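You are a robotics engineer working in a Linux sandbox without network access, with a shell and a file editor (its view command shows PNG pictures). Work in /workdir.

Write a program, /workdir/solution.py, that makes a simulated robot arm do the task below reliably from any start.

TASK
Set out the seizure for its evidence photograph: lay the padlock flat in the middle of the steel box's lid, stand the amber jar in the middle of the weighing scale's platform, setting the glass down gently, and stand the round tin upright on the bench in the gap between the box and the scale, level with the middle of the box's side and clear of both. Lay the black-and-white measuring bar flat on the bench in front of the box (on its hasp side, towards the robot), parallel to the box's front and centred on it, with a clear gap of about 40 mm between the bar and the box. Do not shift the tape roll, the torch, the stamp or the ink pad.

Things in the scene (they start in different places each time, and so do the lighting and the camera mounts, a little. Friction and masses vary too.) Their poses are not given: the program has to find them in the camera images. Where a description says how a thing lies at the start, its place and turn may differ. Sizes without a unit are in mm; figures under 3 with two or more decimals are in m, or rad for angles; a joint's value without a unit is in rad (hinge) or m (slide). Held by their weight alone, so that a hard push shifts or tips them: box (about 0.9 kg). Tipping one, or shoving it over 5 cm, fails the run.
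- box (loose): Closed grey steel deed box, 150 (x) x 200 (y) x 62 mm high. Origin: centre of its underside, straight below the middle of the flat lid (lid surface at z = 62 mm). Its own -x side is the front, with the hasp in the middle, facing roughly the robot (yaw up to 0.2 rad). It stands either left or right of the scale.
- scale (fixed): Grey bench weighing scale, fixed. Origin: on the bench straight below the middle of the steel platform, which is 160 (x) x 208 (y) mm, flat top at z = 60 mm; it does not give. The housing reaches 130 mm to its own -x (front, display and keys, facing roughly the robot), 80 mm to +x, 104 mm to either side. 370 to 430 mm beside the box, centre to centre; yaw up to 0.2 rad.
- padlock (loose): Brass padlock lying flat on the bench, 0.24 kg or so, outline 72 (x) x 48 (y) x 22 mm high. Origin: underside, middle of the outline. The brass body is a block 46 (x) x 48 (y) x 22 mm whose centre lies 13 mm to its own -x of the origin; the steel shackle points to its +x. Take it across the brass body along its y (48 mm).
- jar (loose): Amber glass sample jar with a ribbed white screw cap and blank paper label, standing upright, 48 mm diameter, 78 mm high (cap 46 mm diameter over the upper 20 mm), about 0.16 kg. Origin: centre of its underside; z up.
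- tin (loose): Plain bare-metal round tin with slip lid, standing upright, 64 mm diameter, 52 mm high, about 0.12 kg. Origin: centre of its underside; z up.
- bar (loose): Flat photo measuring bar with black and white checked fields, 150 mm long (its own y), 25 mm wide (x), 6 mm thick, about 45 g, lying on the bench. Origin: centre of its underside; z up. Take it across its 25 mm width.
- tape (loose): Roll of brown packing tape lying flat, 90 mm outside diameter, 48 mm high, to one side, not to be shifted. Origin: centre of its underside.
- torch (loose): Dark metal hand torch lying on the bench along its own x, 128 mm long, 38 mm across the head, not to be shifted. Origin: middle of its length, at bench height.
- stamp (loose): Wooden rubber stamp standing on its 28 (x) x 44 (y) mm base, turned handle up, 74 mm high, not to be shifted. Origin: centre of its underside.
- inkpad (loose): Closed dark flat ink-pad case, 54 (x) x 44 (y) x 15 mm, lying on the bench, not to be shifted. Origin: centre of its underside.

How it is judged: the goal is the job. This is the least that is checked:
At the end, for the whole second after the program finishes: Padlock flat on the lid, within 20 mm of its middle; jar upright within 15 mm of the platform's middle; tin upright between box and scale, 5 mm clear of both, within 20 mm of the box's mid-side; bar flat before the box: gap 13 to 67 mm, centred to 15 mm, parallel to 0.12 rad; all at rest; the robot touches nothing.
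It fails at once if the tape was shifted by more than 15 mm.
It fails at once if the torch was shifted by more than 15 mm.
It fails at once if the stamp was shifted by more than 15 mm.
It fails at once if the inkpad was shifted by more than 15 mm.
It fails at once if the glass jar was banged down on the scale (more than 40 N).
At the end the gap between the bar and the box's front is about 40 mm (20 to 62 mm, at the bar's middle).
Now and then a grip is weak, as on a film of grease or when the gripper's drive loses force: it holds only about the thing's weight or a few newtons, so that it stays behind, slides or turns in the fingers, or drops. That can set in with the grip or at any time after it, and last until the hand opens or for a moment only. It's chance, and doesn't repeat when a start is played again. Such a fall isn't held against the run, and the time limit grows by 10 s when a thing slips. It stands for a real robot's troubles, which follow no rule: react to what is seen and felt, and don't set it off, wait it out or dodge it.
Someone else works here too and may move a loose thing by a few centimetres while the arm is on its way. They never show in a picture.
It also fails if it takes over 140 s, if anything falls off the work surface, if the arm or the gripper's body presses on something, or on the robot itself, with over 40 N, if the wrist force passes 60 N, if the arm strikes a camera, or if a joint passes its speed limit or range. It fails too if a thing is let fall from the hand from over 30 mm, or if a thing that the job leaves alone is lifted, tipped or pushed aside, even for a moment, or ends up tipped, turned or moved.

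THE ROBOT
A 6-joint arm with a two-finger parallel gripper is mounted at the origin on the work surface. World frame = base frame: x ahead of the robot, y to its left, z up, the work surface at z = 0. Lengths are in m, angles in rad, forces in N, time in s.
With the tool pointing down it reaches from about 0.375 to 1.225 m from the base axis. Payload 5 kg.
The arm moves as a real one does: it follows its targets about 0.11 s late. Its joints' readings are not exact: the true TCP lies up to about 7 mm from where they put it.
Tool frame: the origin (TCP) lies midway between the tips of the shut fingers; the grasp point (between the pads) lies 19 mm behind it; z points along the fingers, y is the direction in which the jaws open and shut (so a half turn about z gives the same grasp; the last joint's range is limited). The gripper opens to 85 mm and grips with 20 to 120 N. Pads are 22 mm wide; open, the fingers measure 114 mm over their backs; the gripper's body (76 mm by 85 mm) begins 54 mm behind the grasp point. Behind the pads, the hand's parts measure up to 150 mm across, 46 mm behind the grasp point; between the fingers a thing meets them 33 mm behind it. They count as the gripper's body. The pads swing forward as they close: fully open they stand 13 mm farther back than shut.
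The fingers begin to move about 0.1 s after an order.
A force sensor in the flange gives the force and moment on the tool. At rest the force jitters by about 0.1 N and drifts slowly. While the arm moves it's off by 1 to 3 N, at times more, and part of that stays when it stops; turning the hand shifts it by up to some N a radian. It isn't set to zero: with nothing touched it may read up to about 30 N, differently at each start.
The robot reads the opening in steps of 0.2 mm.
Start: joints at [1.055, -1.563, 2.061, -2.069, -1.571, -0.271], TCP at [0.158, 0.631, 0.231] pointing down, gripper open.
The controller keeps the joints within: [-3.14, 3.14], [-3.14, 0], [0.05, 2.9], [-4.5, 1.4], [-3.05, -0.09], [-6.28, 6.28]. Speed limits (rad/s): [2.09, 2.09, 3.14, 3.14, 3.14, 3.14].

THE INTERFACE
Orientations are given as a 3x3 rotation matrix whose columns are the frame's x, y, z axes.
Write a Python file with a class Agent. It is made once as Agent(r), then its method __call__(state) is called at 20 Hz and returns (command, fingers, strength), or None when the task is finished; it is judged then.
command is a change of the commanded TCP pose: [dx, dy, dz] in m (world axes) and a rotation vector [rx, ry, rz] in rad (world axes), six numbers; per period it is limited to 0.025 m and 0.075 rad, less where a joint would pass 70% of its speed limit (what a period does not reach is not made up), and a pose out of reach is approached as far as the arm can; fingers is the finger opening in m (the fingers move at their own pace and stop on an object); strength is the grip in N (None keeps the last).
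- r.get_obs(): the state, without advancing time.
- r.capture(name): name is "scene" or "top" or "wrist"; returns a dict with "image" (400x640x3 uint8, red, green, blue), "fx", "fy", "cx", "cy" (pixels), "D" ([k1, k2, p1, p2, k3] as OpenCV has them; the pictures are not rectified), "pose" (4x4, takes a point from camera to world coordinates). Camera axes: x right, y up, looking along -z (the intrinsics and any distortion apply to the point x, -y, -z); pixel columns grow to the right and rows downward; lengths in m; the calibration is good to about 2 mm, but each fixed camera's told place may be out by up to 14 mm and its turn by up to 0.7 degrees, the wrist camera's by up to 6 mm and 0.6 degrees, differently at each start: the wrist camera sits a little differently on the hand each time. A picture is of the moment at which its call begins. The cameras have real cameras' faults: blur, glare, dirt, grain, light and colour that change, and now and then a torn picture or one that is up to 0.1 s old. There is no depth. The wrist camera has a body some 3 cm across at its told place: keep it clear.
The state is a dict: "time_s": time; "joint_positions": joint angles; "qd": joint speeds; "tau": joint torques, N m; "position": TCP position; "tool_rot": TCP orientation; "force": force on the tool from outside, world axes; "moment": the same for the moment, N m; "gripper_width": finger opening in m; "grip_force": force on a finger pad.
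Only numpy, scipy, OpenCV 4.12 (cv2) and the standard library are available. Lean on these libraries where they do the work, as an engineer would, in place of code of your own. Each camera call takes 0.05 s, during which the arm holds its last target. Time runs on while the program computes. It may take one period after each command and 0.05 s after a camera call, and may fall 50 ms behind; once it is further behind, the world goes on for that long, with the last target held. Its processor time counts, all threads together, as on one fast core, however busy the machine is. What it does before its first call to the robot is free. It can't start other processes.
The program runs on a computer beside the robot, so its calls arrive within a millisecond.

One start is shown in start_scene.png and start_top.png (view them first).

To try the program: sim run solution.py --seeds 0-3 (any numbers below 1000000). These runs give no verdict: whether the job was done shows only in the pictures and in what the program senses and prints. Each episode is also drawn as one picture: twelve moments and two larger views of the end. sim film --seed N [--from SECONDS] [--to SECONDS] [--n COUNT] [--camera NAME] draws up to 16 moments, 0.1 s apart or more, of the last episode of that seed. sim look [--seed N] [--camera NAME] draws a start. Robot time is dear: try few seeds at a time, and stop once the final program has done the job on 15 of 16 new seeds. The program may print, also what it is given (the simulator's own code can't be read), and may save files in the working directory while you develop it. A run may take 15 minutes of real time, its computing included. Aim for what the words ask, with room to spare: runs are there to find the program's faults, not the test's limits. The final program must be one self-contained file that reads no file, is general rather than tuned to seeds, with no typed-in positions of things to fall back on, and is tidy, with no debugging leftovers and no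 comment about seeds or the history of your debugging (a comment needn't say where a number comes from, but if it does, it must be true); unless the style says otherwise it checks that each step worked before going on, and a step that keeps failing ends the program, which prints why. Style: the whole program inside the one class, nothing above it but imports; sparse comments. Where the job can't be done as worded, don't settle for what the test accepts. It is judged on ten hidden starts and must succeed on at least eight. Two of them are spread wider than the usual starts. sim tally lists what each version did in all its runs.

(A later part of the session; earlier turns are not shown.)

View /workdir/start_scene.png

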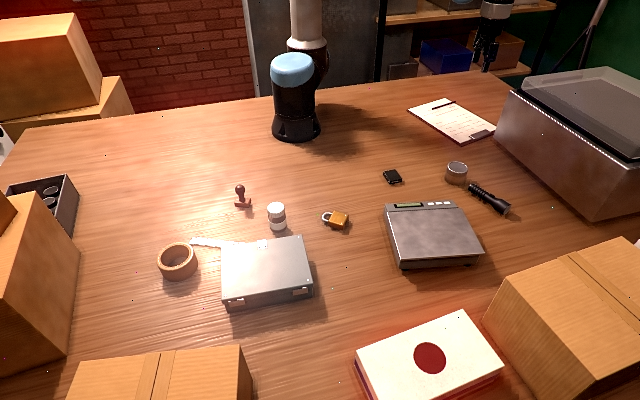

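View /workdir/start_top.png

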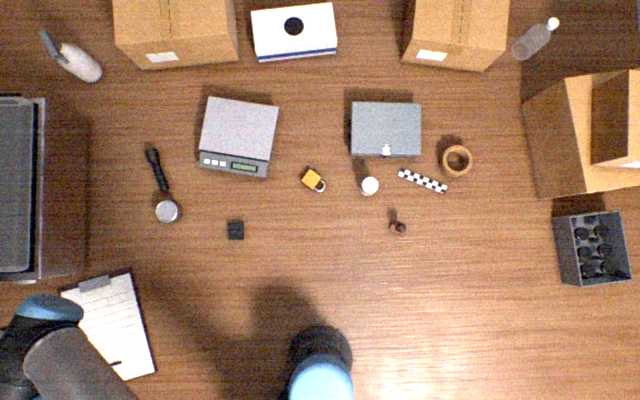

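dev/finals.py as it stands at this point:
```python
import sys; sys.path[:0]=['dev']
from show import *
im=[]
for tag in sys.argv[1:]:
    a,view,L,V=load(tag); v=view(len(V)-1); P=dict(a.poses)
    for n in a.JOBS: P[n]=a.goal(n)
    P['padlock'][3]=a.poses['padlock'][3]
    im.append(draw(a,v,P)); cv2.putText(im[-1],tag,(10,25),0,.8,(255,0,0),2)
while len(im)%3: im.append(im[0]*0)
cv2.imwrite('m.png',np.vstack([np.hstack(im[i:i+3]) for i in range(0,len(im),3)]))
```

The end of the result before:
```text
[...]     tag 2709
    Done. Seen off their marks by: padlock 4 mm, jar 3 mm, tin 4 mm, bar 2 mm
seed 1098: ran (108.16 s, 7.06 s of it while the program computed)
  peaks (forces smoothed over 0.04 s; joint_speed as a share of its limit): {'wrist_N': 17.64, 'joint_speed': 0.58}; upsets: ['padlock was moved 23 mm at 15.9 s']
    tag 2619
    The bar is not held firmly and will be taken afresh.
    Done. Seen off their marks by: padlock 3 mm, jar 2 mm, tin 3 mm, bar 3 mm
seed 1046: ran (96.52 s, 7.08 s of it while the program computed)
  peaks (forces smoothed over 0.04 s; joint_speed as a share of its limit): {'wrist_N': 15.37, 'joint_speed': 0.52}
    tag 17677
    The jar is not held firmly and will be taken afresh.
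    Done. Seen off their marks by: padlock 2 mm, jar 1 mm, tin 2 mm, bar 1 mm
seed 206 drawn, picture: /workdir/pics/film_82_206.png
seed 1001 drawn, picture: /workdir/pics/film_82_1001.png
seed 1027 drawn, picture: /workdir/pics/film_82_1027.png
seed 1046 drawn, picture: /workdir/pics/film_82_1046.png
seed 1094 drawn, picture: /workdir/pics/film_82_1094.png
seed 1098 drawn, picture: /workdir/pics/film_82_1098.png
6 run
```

```bash
cd /workdir && for t in 20929 3353 13193 2709 2619 17677; do echo == $t; grep -A3 'PUSH\|DRAW\|STOPPED\|SEARCH' runs/$t.txt | grep -v 'grasp\|look' | cut -c1-170;  grep 'PICK\|picked bar' runs/$t.txt | tr '\n' ';'; echo; done; python3 dev/finals.py 20929 3353 13193 2709 2619 17677; sim tally | tail -3
```

View /workdir/m.png

```text
== 20929
53.22 PUSH (array([[ 0.4749, -0.3557,  0.    , -3.2888,  0.    ,  0.    ],
       [ 0.4765, -0.3448,  0.    , -3.2888,  0.    ,  0.    ],
       [ 0.4781, -0.3339,  0.    , -3.2888,  0.    ,  0.    ],
       [ 0.4797, -0.3231,  0.    , -3.2888,  0.    ,  0.    ]]), array([0.0044, 0.0297, 0.    , 0.    ]), 0.002)
--
74.88 DRAW [ 0.5021 -0.1718  0.0052 -1.718  -0.2473  0.0367] [ 0.5226 -0.0333  0.0052 -1.718  -0.2473  0.0367]
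80.22    find bar 1.0317 [ 0.5117 -0.1065  0.     -0.16  ] d [0. 0.]
9.35 PICK padlock;27.88 PICK jar;41.15 PICK tin;64.97 PICK bar;74.88 picked bar [ 0.074   0.     -0.0052  1.5708 -0.25  ] 0.0229 29.1789;80.22 PICK bar;87.82 picked bar [ 0.      0.     -0.0033  1.5708  0.    ] 0.0238 29.2049;
== 3353
65.22 DRAW [ 0.3811 -0.1841  0.0041  0.0548  0.0066 -0.1198] [ 0.3855 -0.2639  0.0041  0.0548  0.0066 -0.1198]
69.52    find bar 1.0988 [ 0.4604 -0.2579  0.     -1.4944] d [1. 2.]
9.35 PICK padlock;29.65 PICK jar;42.58 PICK tin;56.20 PICK bar;65.22 picked bar [ 0.074   0.     -0.0041  1.5708 -0.12  ] 0.0229 29.1097;69.52 PICK bar;77.10 picked bar [ 0.05    0.     -0.0037 -1.5708  0.    ] 0.0238 29.1232;
== 13193
62.08 DRAW [ 0.5841 -0.3359  0.0061 -0.8508  0.188   0.1648] [ 0.7069 -0.4032  0.0061 -0.5008  0.12    0.2193]
67.54    find bar 1.0403 [ 0.642  -0.3666  0.      1.0528] d [0. 1.]
9.40 PICK padlock;27.73 PICK jar;40.98 PICK tin;53.02 PICK bar;62.08 picked bar [-0.074   0.     -0.0061  1.5708  0.25  ] 0.0222 29.1955;67.54 PICK bar;74.67 picked bar [-0.02    0.     -0.0049  1.5708  0.    ] 0.0238 29.6144;
== 2709
67.12 DRAW [ 0.476   0.1427  0.0033 -1.942   0.      0.    ] [ 0.4252  0.0122  0.0033 -1.942   0.      0.    ]
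68.74 MOVE STOPPED [ 0.4559  0.0909  0.0043 -1.942   0.      0.    ] 0.0246
70.64    find bar 0.819 [ 0.4816  0.1553  0.     -0.3872] d [1. 1.]
70.64    find bar -0.0971 [0.5316 0.2143 0.06   0.48  ] d [51. 60.]
--
78.44 DRAW [ 0.4732  0.1357  0.0032 -1.9452  0.      0.    ] [ 0.444   0.0612  0.0032 -1.9452  0.      0.    ]
82.31    find bar 0.8759 [ 0.4513  0.0798  0.     -0.3616] d [0. 0.]
9.35 PICK padlock;30.02 PICK jar;42.89 PICK tin;57.41 PICK bar;67.12 picked bar [-0.068   0.     -0.0033  1.5708  0.    ] 0.0237 29.2133;70.64 PICK bar;78.44 picked bar [-0.02    0.     -0.0032  1.5708  0.    ] 0.0238 29.2517;82.31 PICK bar;90.21 picked bar [ 0.      0.     -0.0031  1.5708  0.    ] 0.0238 29.1832;
== 2619
65.42 DRAW [ 0.408   0.227   0.003  -2.9564  0.      0.    ] [ 0.4338  0.0893  0.003  -2.9564  0.      0.    ]
70.62    find bar 1.0026 [ 0.4918  0.1024  0.     -1.36  ] d [-1.  2.]
--
80.10 MOVE STOPPED [ 0.4756  0.0798  0.0853 -2.7973  0.0005 -0.0247] 0.0246
85.10 descend 0.0082 0.016 touch False 0.0082
86.60 descend -0.0048 0.005 touch True 0.0027
9.35 PICK padlock;29.00 PICK jar;44.35 PICK tin;56.75 PICK bar;65.42 picked bar [-0.06    0.     -0.003   1.5708  0.    ] 0.0238 28.8166;70.62 PICK bar;78.35 picked bar [ 0.      0.     -0.0032  1.5708  0.    ] 0.0238 29.174;88.30 PICK bar;96.12 picked bar [ 0.      0.     -0.0031  1.5708  0.    ] 0.0238 29.1393;
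== 17677
33.99 MOVE STOPPED [ 0.4466 -0.1235  0.0375 -3.1578  0.      0.    ] 0.0479
33.99 descend 0.042 0.016 touch False 0.0375
35.89 descend 0.029 0.005 touch False 0.029
--
72.06 DRAW [ 0.4942  0.0803  0.0033 -2.6524  0.      0.    ] [ 0.3852  0.065   0.0033 -3.0024  0.      0.    ]
76.68    find bar 1.0533 [ 0.4447  0.0733  0.     -1.4272] d [0. 0.]
9.40 PICK padlock;27.97 PICK jar;37.39 PICK jar;50.95 PICK tin;63.81 PICK bar;72.06 picked bar [-0.06    0.     -0.0033  1.5708  0.    ] 0.0238 29.2639;76.68 PICK bar;84.45 picked bar [ 0.      0.     -0.003   1.5708  0.    ] 0.0238 29.1698;
version 18, dev/forced.py: 4 runs, on seeds 203,206,1001,1094; peak wrist force 19 N, highest fall 1 mm, largest shift of a thing to be left alone 0 mm
version 19, dev/logged.py: 6 runs, on seeds 206,1001,1027,1046,1094,1098; peak wrist force 20 N, highest fall 1 mm, largest shift of a thing to be left alone 0 mm
The program as it stands hasn't run.
```

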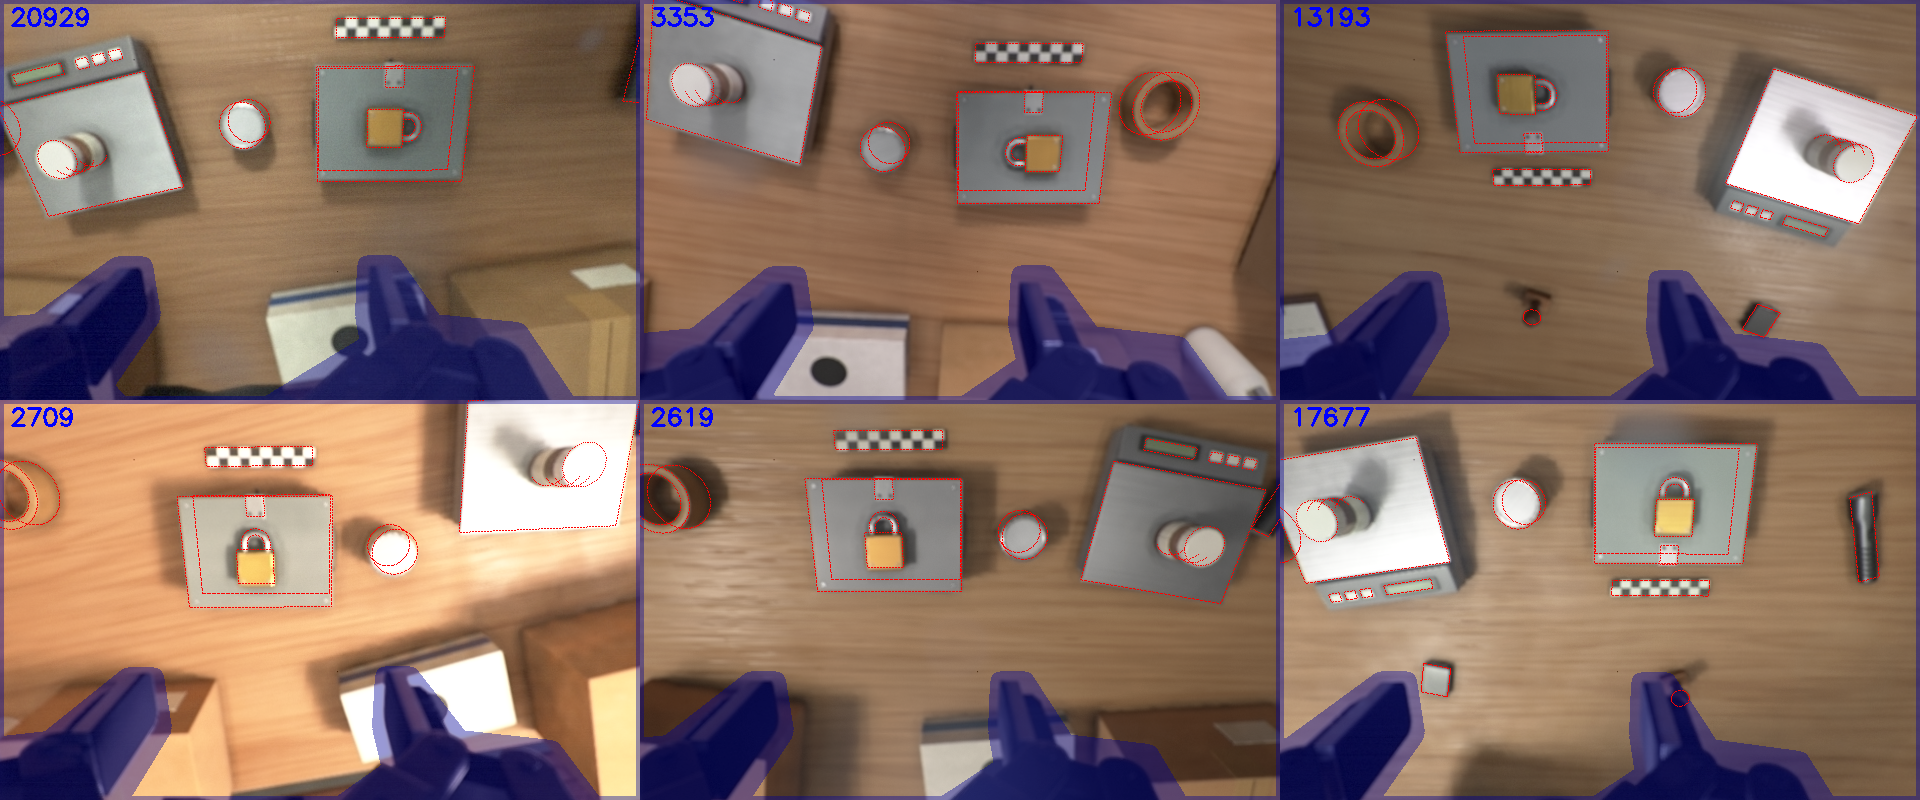

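```bash
cd /workdir && awk 'length>120' solution.py; python3 -m pyflakes solution.py 2>&1 | head; grep -n '#' solution.py | cut -c1-150; grep -n 'print(' solution.py; wc -l solution.py; md5sum solution.py; sim run solution.py --seeds 300-307
```

```text
22:    # Half length, half width, corner radius, height, x of the outline's centre.
35:    # Closer shapes for the hand to clear: the box's hasp and handles, the stamp's base, the scale's sloping panel.
40:    # Width in the jaws, TCP height above the underside, grip strength.
43:    # Yaws to search: half the range and the step.
48:    # Hand x, y and yaw for the first look round.
81:    # ---- the job ----
156:            # It gives way by a few millimetres to anything that must be left alone.
186:            # The bar is thinner than the arm is accurate, so feel for the surface that it lies on.
246:        # The slow stage makes the landing gentle, or confirms a touch that came early.
313:    # ---- planning ----
320:        # Each grip: cost, yaw and place relative to the thing, width.
362:        # Direction in the bar's frame, distance of the fingertips from its middle, opening, lengths of stroke.
479:    # ---- motion ----
609:    # ---- geometry ----
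656:    # ---- vision ----
707:            # The bar may lie partly under the scale: hidden fields count for nothing, missing ones against it.
717:            # The jar's "yaw" points at the camera, where its side shows bands: glass, label, glass, cap.
838:                # The shackle shows faintly against grey steel, so favour the way it was pointing.
900:        # Of the two large grey things the scale is the one whose panel shows in single views.
76:            print("Done. Seen off their marks by:", ", ".join(misses))
78:            print("Stopped:", reason)
132:        print("Going by an uncertain sighting of the " + ", ".join(missing))
159:            return max(spots, key=lambda spot: min(self.clearance(self.footprint(name, spot), self.LEAVE), 0.008))
172:        return self.clearance(self.footprint(name, self.goal(name)), [n for n in others if n != name])
200:        print(f"The fingers did not get hold of the {name}.")
218:                print(f"There is no room for the fingers around the {name}.")
242:            print(f"The {name} is not held firmly and will be taken afresh.")
406:        return self.outside("scale", self.footprint("bar", pose)[:, :2]).min()
410:        points = np.vstack([self.footprint("bar", pose) for pose in poses])
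474:    def footprint(self, name, pose):
544:        outline = self.footprint(name, hold)[:, :2] @ [1, 1j]
783:                base = self.footprint(other, pose)
962 solution.py
1b34806a3960daf9bf7b653e2b1d138d  solution.py
seed 300: ran (72.43 s, 4.97 s of it while the program computed)
  peaks (forces smoothed over 0.04 s; joint_speed as a share of its limit): {'wrist_N': 13.78, 'joint_speed': 0.48}; upsets: ['padlock was moved 15 mm at 14.1 s']
  printed:
    Done. Seen off their marks by: padlock 0 mm, jar 2 mm, tin 1 mm, bar 0 mm
seed 301: ran (90.22 s, 5.92 s of it while the program computed)
  peaks (forces smoothed over 0.04 s; joint_speed as a share of its limit): {'wrist_N': 16.98, 'joint_speed': 0.42}; upsets: ['padlock was moved 23 mm at 15.5 s']
  printed:
    The bar is not held firmly and will be taken afresh.
    Done. Seen off their marks by: padlock 1 mm, jar 2 mm, tin 2 mm, bar 1 mm
seed 302: ran (78.06 s, 5.41 s of it while the program computed)
  peaks (forces smoothed over 0.04 s; joint_speed as a share of its limit): {'wrist_N': 15.91, 'joint_speed': 0.49}; upsets: ['padlock was moved 35 mm at 15.9 s']
  printed:
    Done. Seen off their marks by: padlock 1 mm, jar 1 mm, tin 1 mm, bar 0 mm
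seed 303: ran (76.4 s, 5.3 s of it while the program computed)
  peaks (forces smoothed over 0.04 s; joint_speed as a share of its limit): {'wrist_N': 15.09, 'joint_speed': 0.42}
  printed:
    Done. Seen off their marks by: padlock 2 mm, jar 1 mm, tin 1 mm, bar 1 mm
seed 304: ran (75.23 s, 5.83 s of it while the program computed)
  peaks (forces smoothed over 0.04 s; joint_speed as a share of its limit): {'wrist_N': 10.7, 'joint_speed': 0.46}
  printed:
    Done. Seen off their marks by: padlock 2 mm, jar 1 mm, tin 3 mm, bar 3 mm
seed 305: ran (74.61 s, 5.46 s of it while the program computed)
  peaks (forces smoothed over 0.04 s; joint_speed as a share of its limit): {'wrist_N': 13.47, 'joint_speed': 0.5}; upsets: ['padlock was moved 32 mm at 14.3 s']
  printed:
    Done. Seen off their marks by: padlock 2 mm, jar 3 mm, tin 4 mm, bar 2 mm
seed 306: ran (77.23 s, 5.28 s of it while the program computed)
  peaks (forces smoothed over 0.04 s; joint_speed as a share of its limit): {'wrist_N': 13.78, 'joint_speed': 0.43}; upsets: ['padlock was moved 31 mm at 15.5 s']
  printed:
    Done. Seen off their marks by: padlock 1 mm, jar 2 mm, tin 1 mm, bar 1 mm
seed 307: ran (74.7 s, 5.45 s of it while the program computed)
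  peaks (forces smoothed over 0.04 s; joint_speed as a share of its limit): {'wrist_N': 12.7, 'joint_speed': 0.49}
  printed:
    Done. Seen off their marks by: padlock 2 mm, jar 2 mm, tin 2 mm, bar 0 mm
seed 300 drawn, picture: /workdir/pics/film_90_300.png
seed 301 drawn, picture: /workdir/pics/film_90_301.png
seed 302 drawn, picture: /workdir/pics/film_90_302.png
seed 303 drawn, picture: /workdir/pics/film_90_303.png
seed 304 drawn, picture: /workdir/pics/film_90_304.png
seed 305 drawn, picture: /workdir/pics/film_90_305.png
seed 306 drawn, picture: /workdir/pics/film_90_306.png
seed 307 drawn, picture: /workdir/pics/film_90_307.png
8 run
```

```bash
cd /workdir && sim run solution.py --seeds 308-315; cat > dev/ends.py <<'E'
import sys,glob,cv2,numpy as np
ims=[]
for s in sys.argv[1:]:
    f=sorted(glob.glob(f'pics/film_*_{s}.png'),key=lambda p:int(p.split('_')[1]))[-1]
    im=cv2.imread(f); c=cv2.resize(im[675:,:600],None,fx=.8,fy=.8); cv2.putText(c,s,(380,30),0,1,(0,0,255),2); ims.append(c)
while len(ims)%4: ims.append(ims[0]*0)
cv2.imwrite('m.png',np.vstack([np.hstack(ims[i:i+4]) for i in range(0,len(ims),4)]))
E
python3 dev/ends.py $(seq 300 315); sim tally | tail -2
```

View /workdir/m.png

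```text
seed 308: ran (88.78 s, 5.38 s of it while the program computed)
  peaks (forces smoothed over 0.04 s; joint_speed as a share of its limit): {'wrist_N': 16.86, 'joint_speed': 0.42}; upsets: ['padlock was moved 21 mm at 15.2 s']
  printed:
    Done. Seen off their marks by: padlock 2 mm, jar 1 mm, tin 1 mm, bar 0 mm
seed 309: ran (73.65 s, 5.35 s of it while the program computed)
  peaks (forces smoothed over 0.04 s; joint_speed as a share of its limit): {'wrist_N': 15.14, 'joint_speed': 0.45}
  printed:
    Done. Seen off their marks by: padlock 4 mm, jar 1 mm, tin 4 mm, bar 4 mm
seed 310: ran (91.5 s, 5.35 s of it while the program computed)
  peaks (forces smoothed over 0.04 s; joint_speed as a share of its limit): {'wrist_N': 13.36, 'joint_speed': 0.44}
  printed:
    Done. Seen off their marks by: padlock 1 mm, jar 3 mm, tin 0 mm, bar 0 mm
seed 311: ran (73.68 s, 4.83 s of it while the program computed)
  peaks (forces smoothed over 0.04 s; joint_speed as a share of its limit): {'wrist_N': 15.47, 'joint_speed': 0.52}
  printed:
    Done. Seen off their marks by: padlock 1 mm, jar 3 mm, tin 1 mm, bar 0 mm
seed 312: ran (82.14 s, 4.89 s of it while the program computed)
  peaks (forces smoothed over 0.04 s; joint_speed as a share of its limit): {'wrist_N': 15.18, 'joint_speed': 0.57}; upsets: ['padlock was moved 31 mm at 14.6 s']
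  printed:
    The tin is not held firmly and will be taken afresh.
    Done. Seen off their marks by: padlock 1 mm, jar 4 mm, tin 1 mm, bar 1 mm
seed 313: ran (76.49 s, 5.04 s of it while the program computed)
  peaks (forces smoothed over 0.04 s; joint_speed as a share of its limit): {'wrist_N': 15.48, 'joint_speed': 0.51}; upsets: ['padlock was moved 16 mm at 14.2 s']
  printed:
    Done. Seen off their marks by: padlock 3 mm, jar 3 mm, tin 3 mm, bar 3 mm
seed 314: ran (77.49 s, 7.84 s of it while the program computed)
  peaks (forces smoothed over 0.04 s; joint_speed as a share of its limit): {'wrist_N': 12.85, 'joint_speed': 0.5}; upsets: ['padlock was moved 18 mm at 18.2 s']
  printed:
    Done. Seen off their marks by: padlock 4 mm, jar 2 mm, tin 2 mm, bar 1 mm
seed 315: ran (75.04 s, 6.59 s of it while the program computed)
  peaks (forces smoothed over 0.04 s; joint_speed as a share of its limit): {'wrist_N': 18.53, 'joint_speed': 0.47}
  printed:
    Done. Seen off their marks by: padlock 0 mm, jar 2 mm, tin 1 mm, bar 2 mm
seed 308 drawn, picture: /workdir/pics/film_98_308.png
seed 309 drawn, picture: /workdir/pics/film_98_309.png
seed 310 drawn, picture: /workdir/pics/film_98_310.png
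seed 311 drawn, picture: /workdir/pics/film_98_311.png
seed 312 drawn, picture: /workdir/pics/film_98_312.png
seed 313 drawn, picture: /workdir/pics/film_98_313.png
seed 314 drawn, picture: /workdir/pics/film_98_314.png
seed 315 drawn, picture: /workdir/pics/film_98_315.png
8 run
version 19, dev/logged.py: 6 runs, on seeds 206,1001,1027,1046,1094,1098; peak wrist force 20 N, highest fall 1 mm, largest shift of a thing to be left alone 0 mm
version 20, solution.py as it stands: 16 runs, on seeds 300-315; peak wrist force 18 N, highest fall 1 mm, largest shift of a thing to be left alone 0 mm
```

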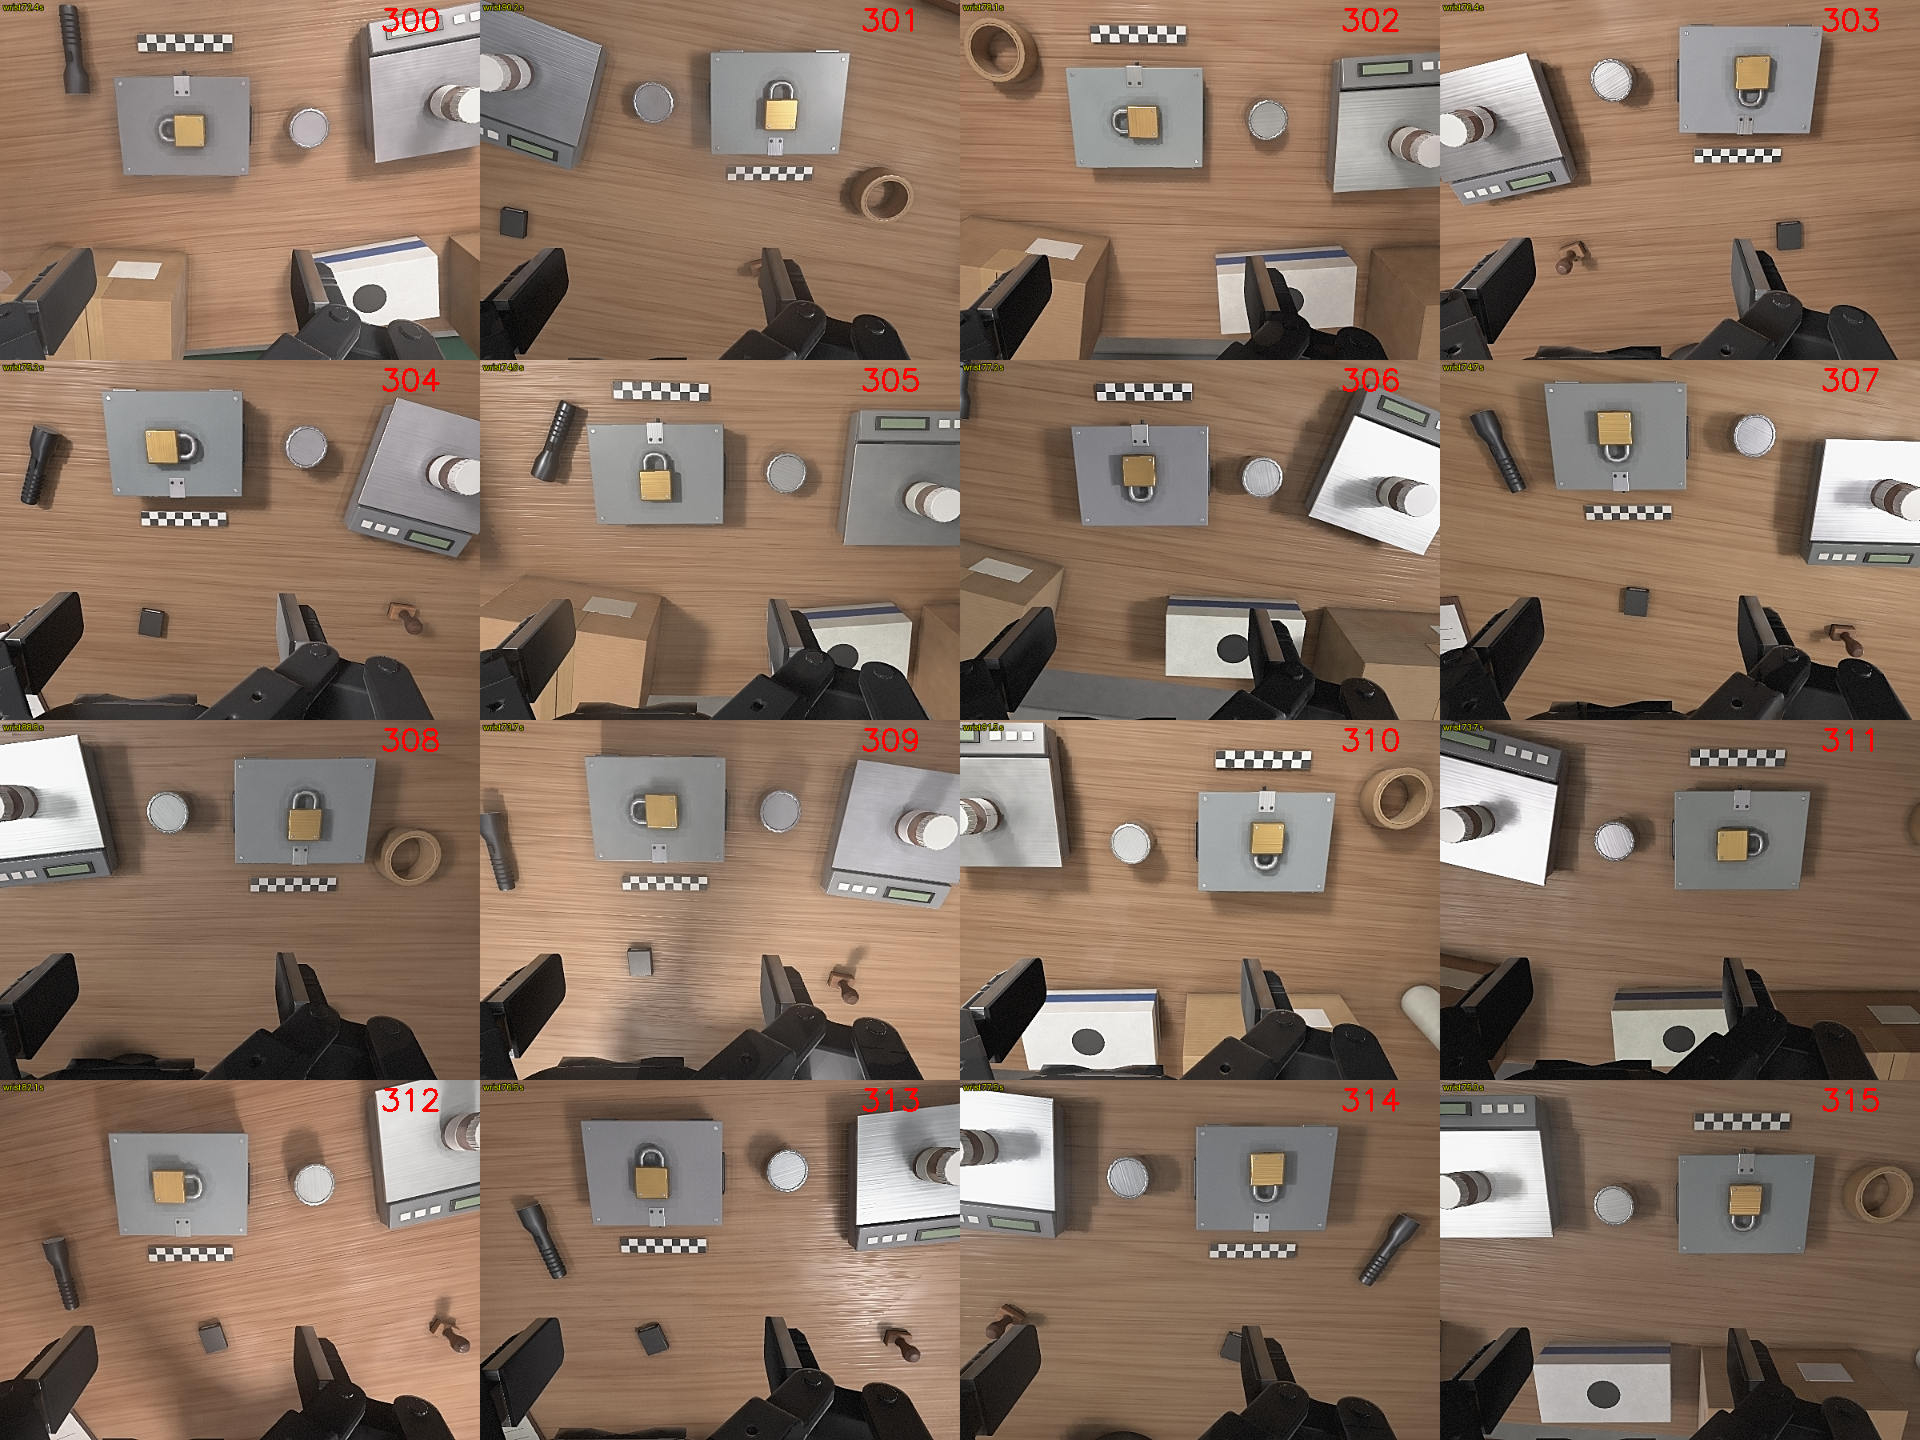

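```bash
cd /workdir && sed -i 's/im\[675:,:600\],None,fx=.8,fy=.8/im[735:960,740:1100],None,fx=1.33,fy=1.33/' dev/ends.py && python3 dev/ends.py $(seq 300 315) && python3 -c "
import cv2,numpy as np
cv2.imwrite('m2.png',np.hstack([cv2.imread(f'pics/film_98_{s}.png')[:675] for s in (308,310)]))"; md5sum solution.py
```

View /workdir/m.png

View /workdir/m2.png

```text
1b34806a3960daf9bf7b653e2b1d138d  solution.py
```

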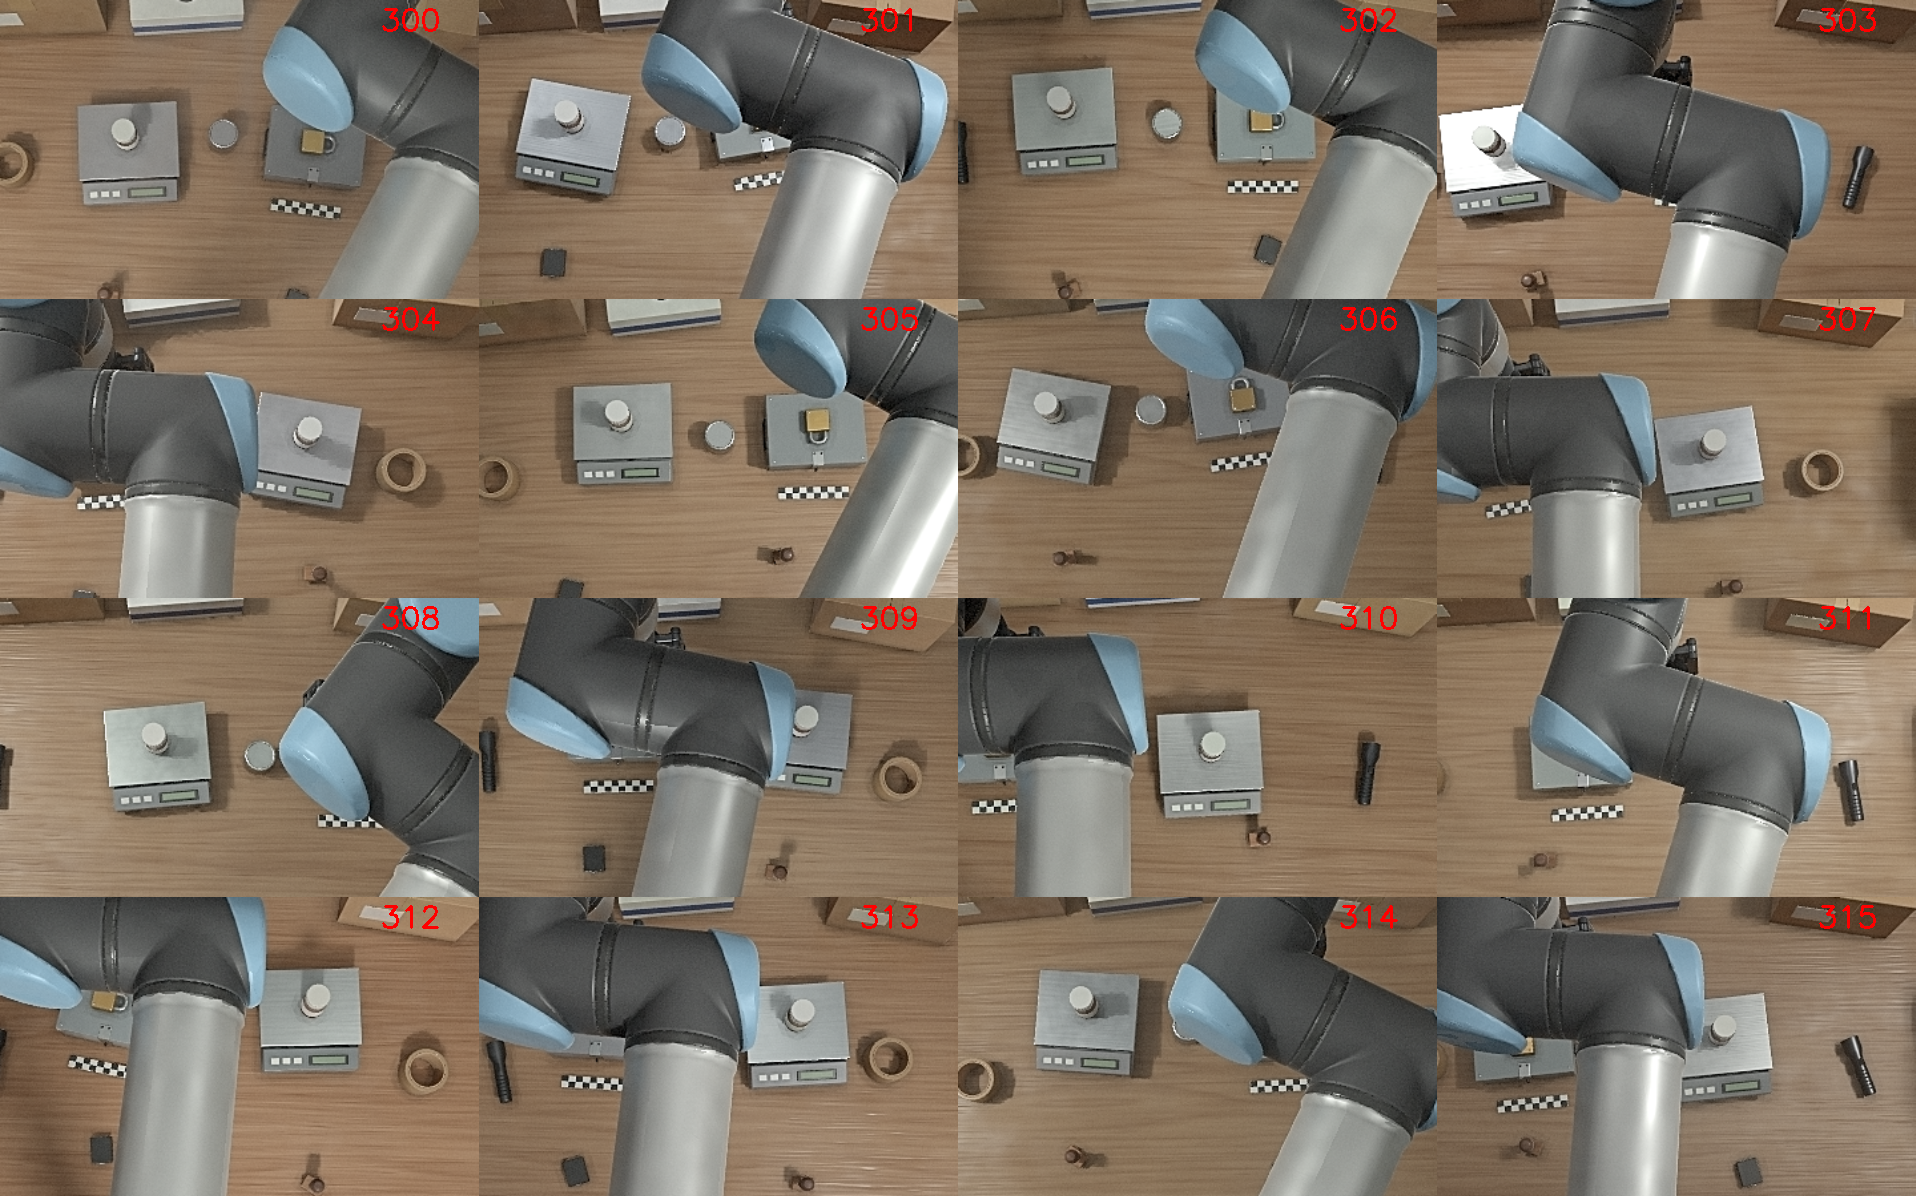

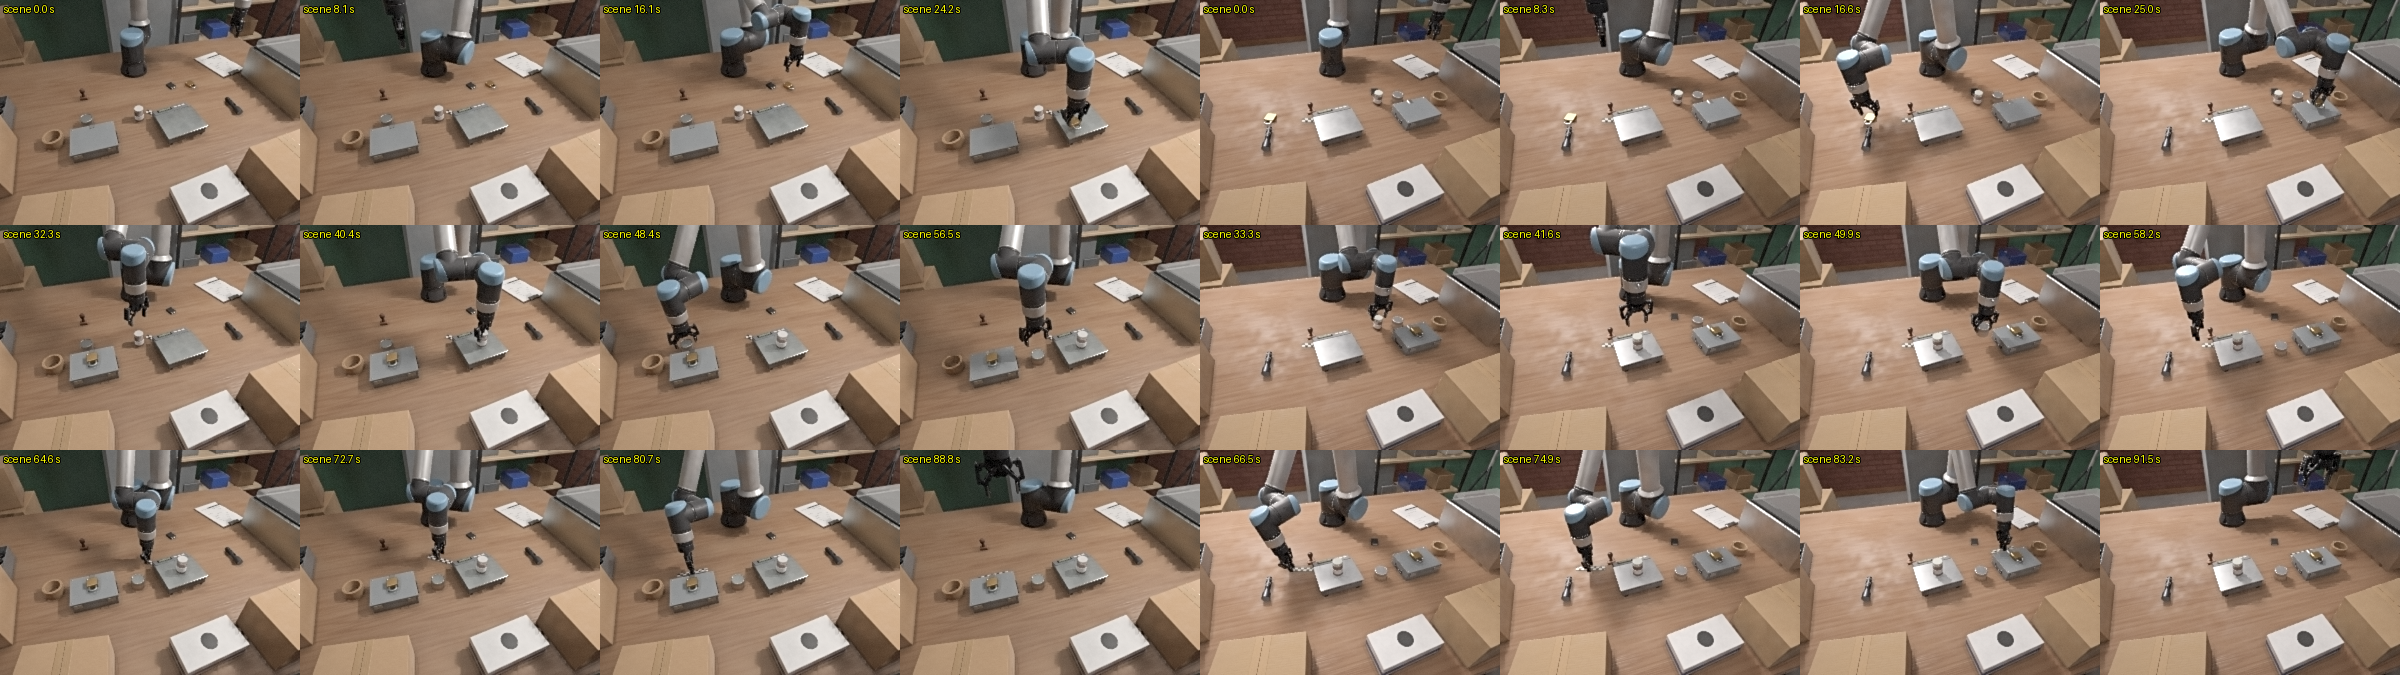

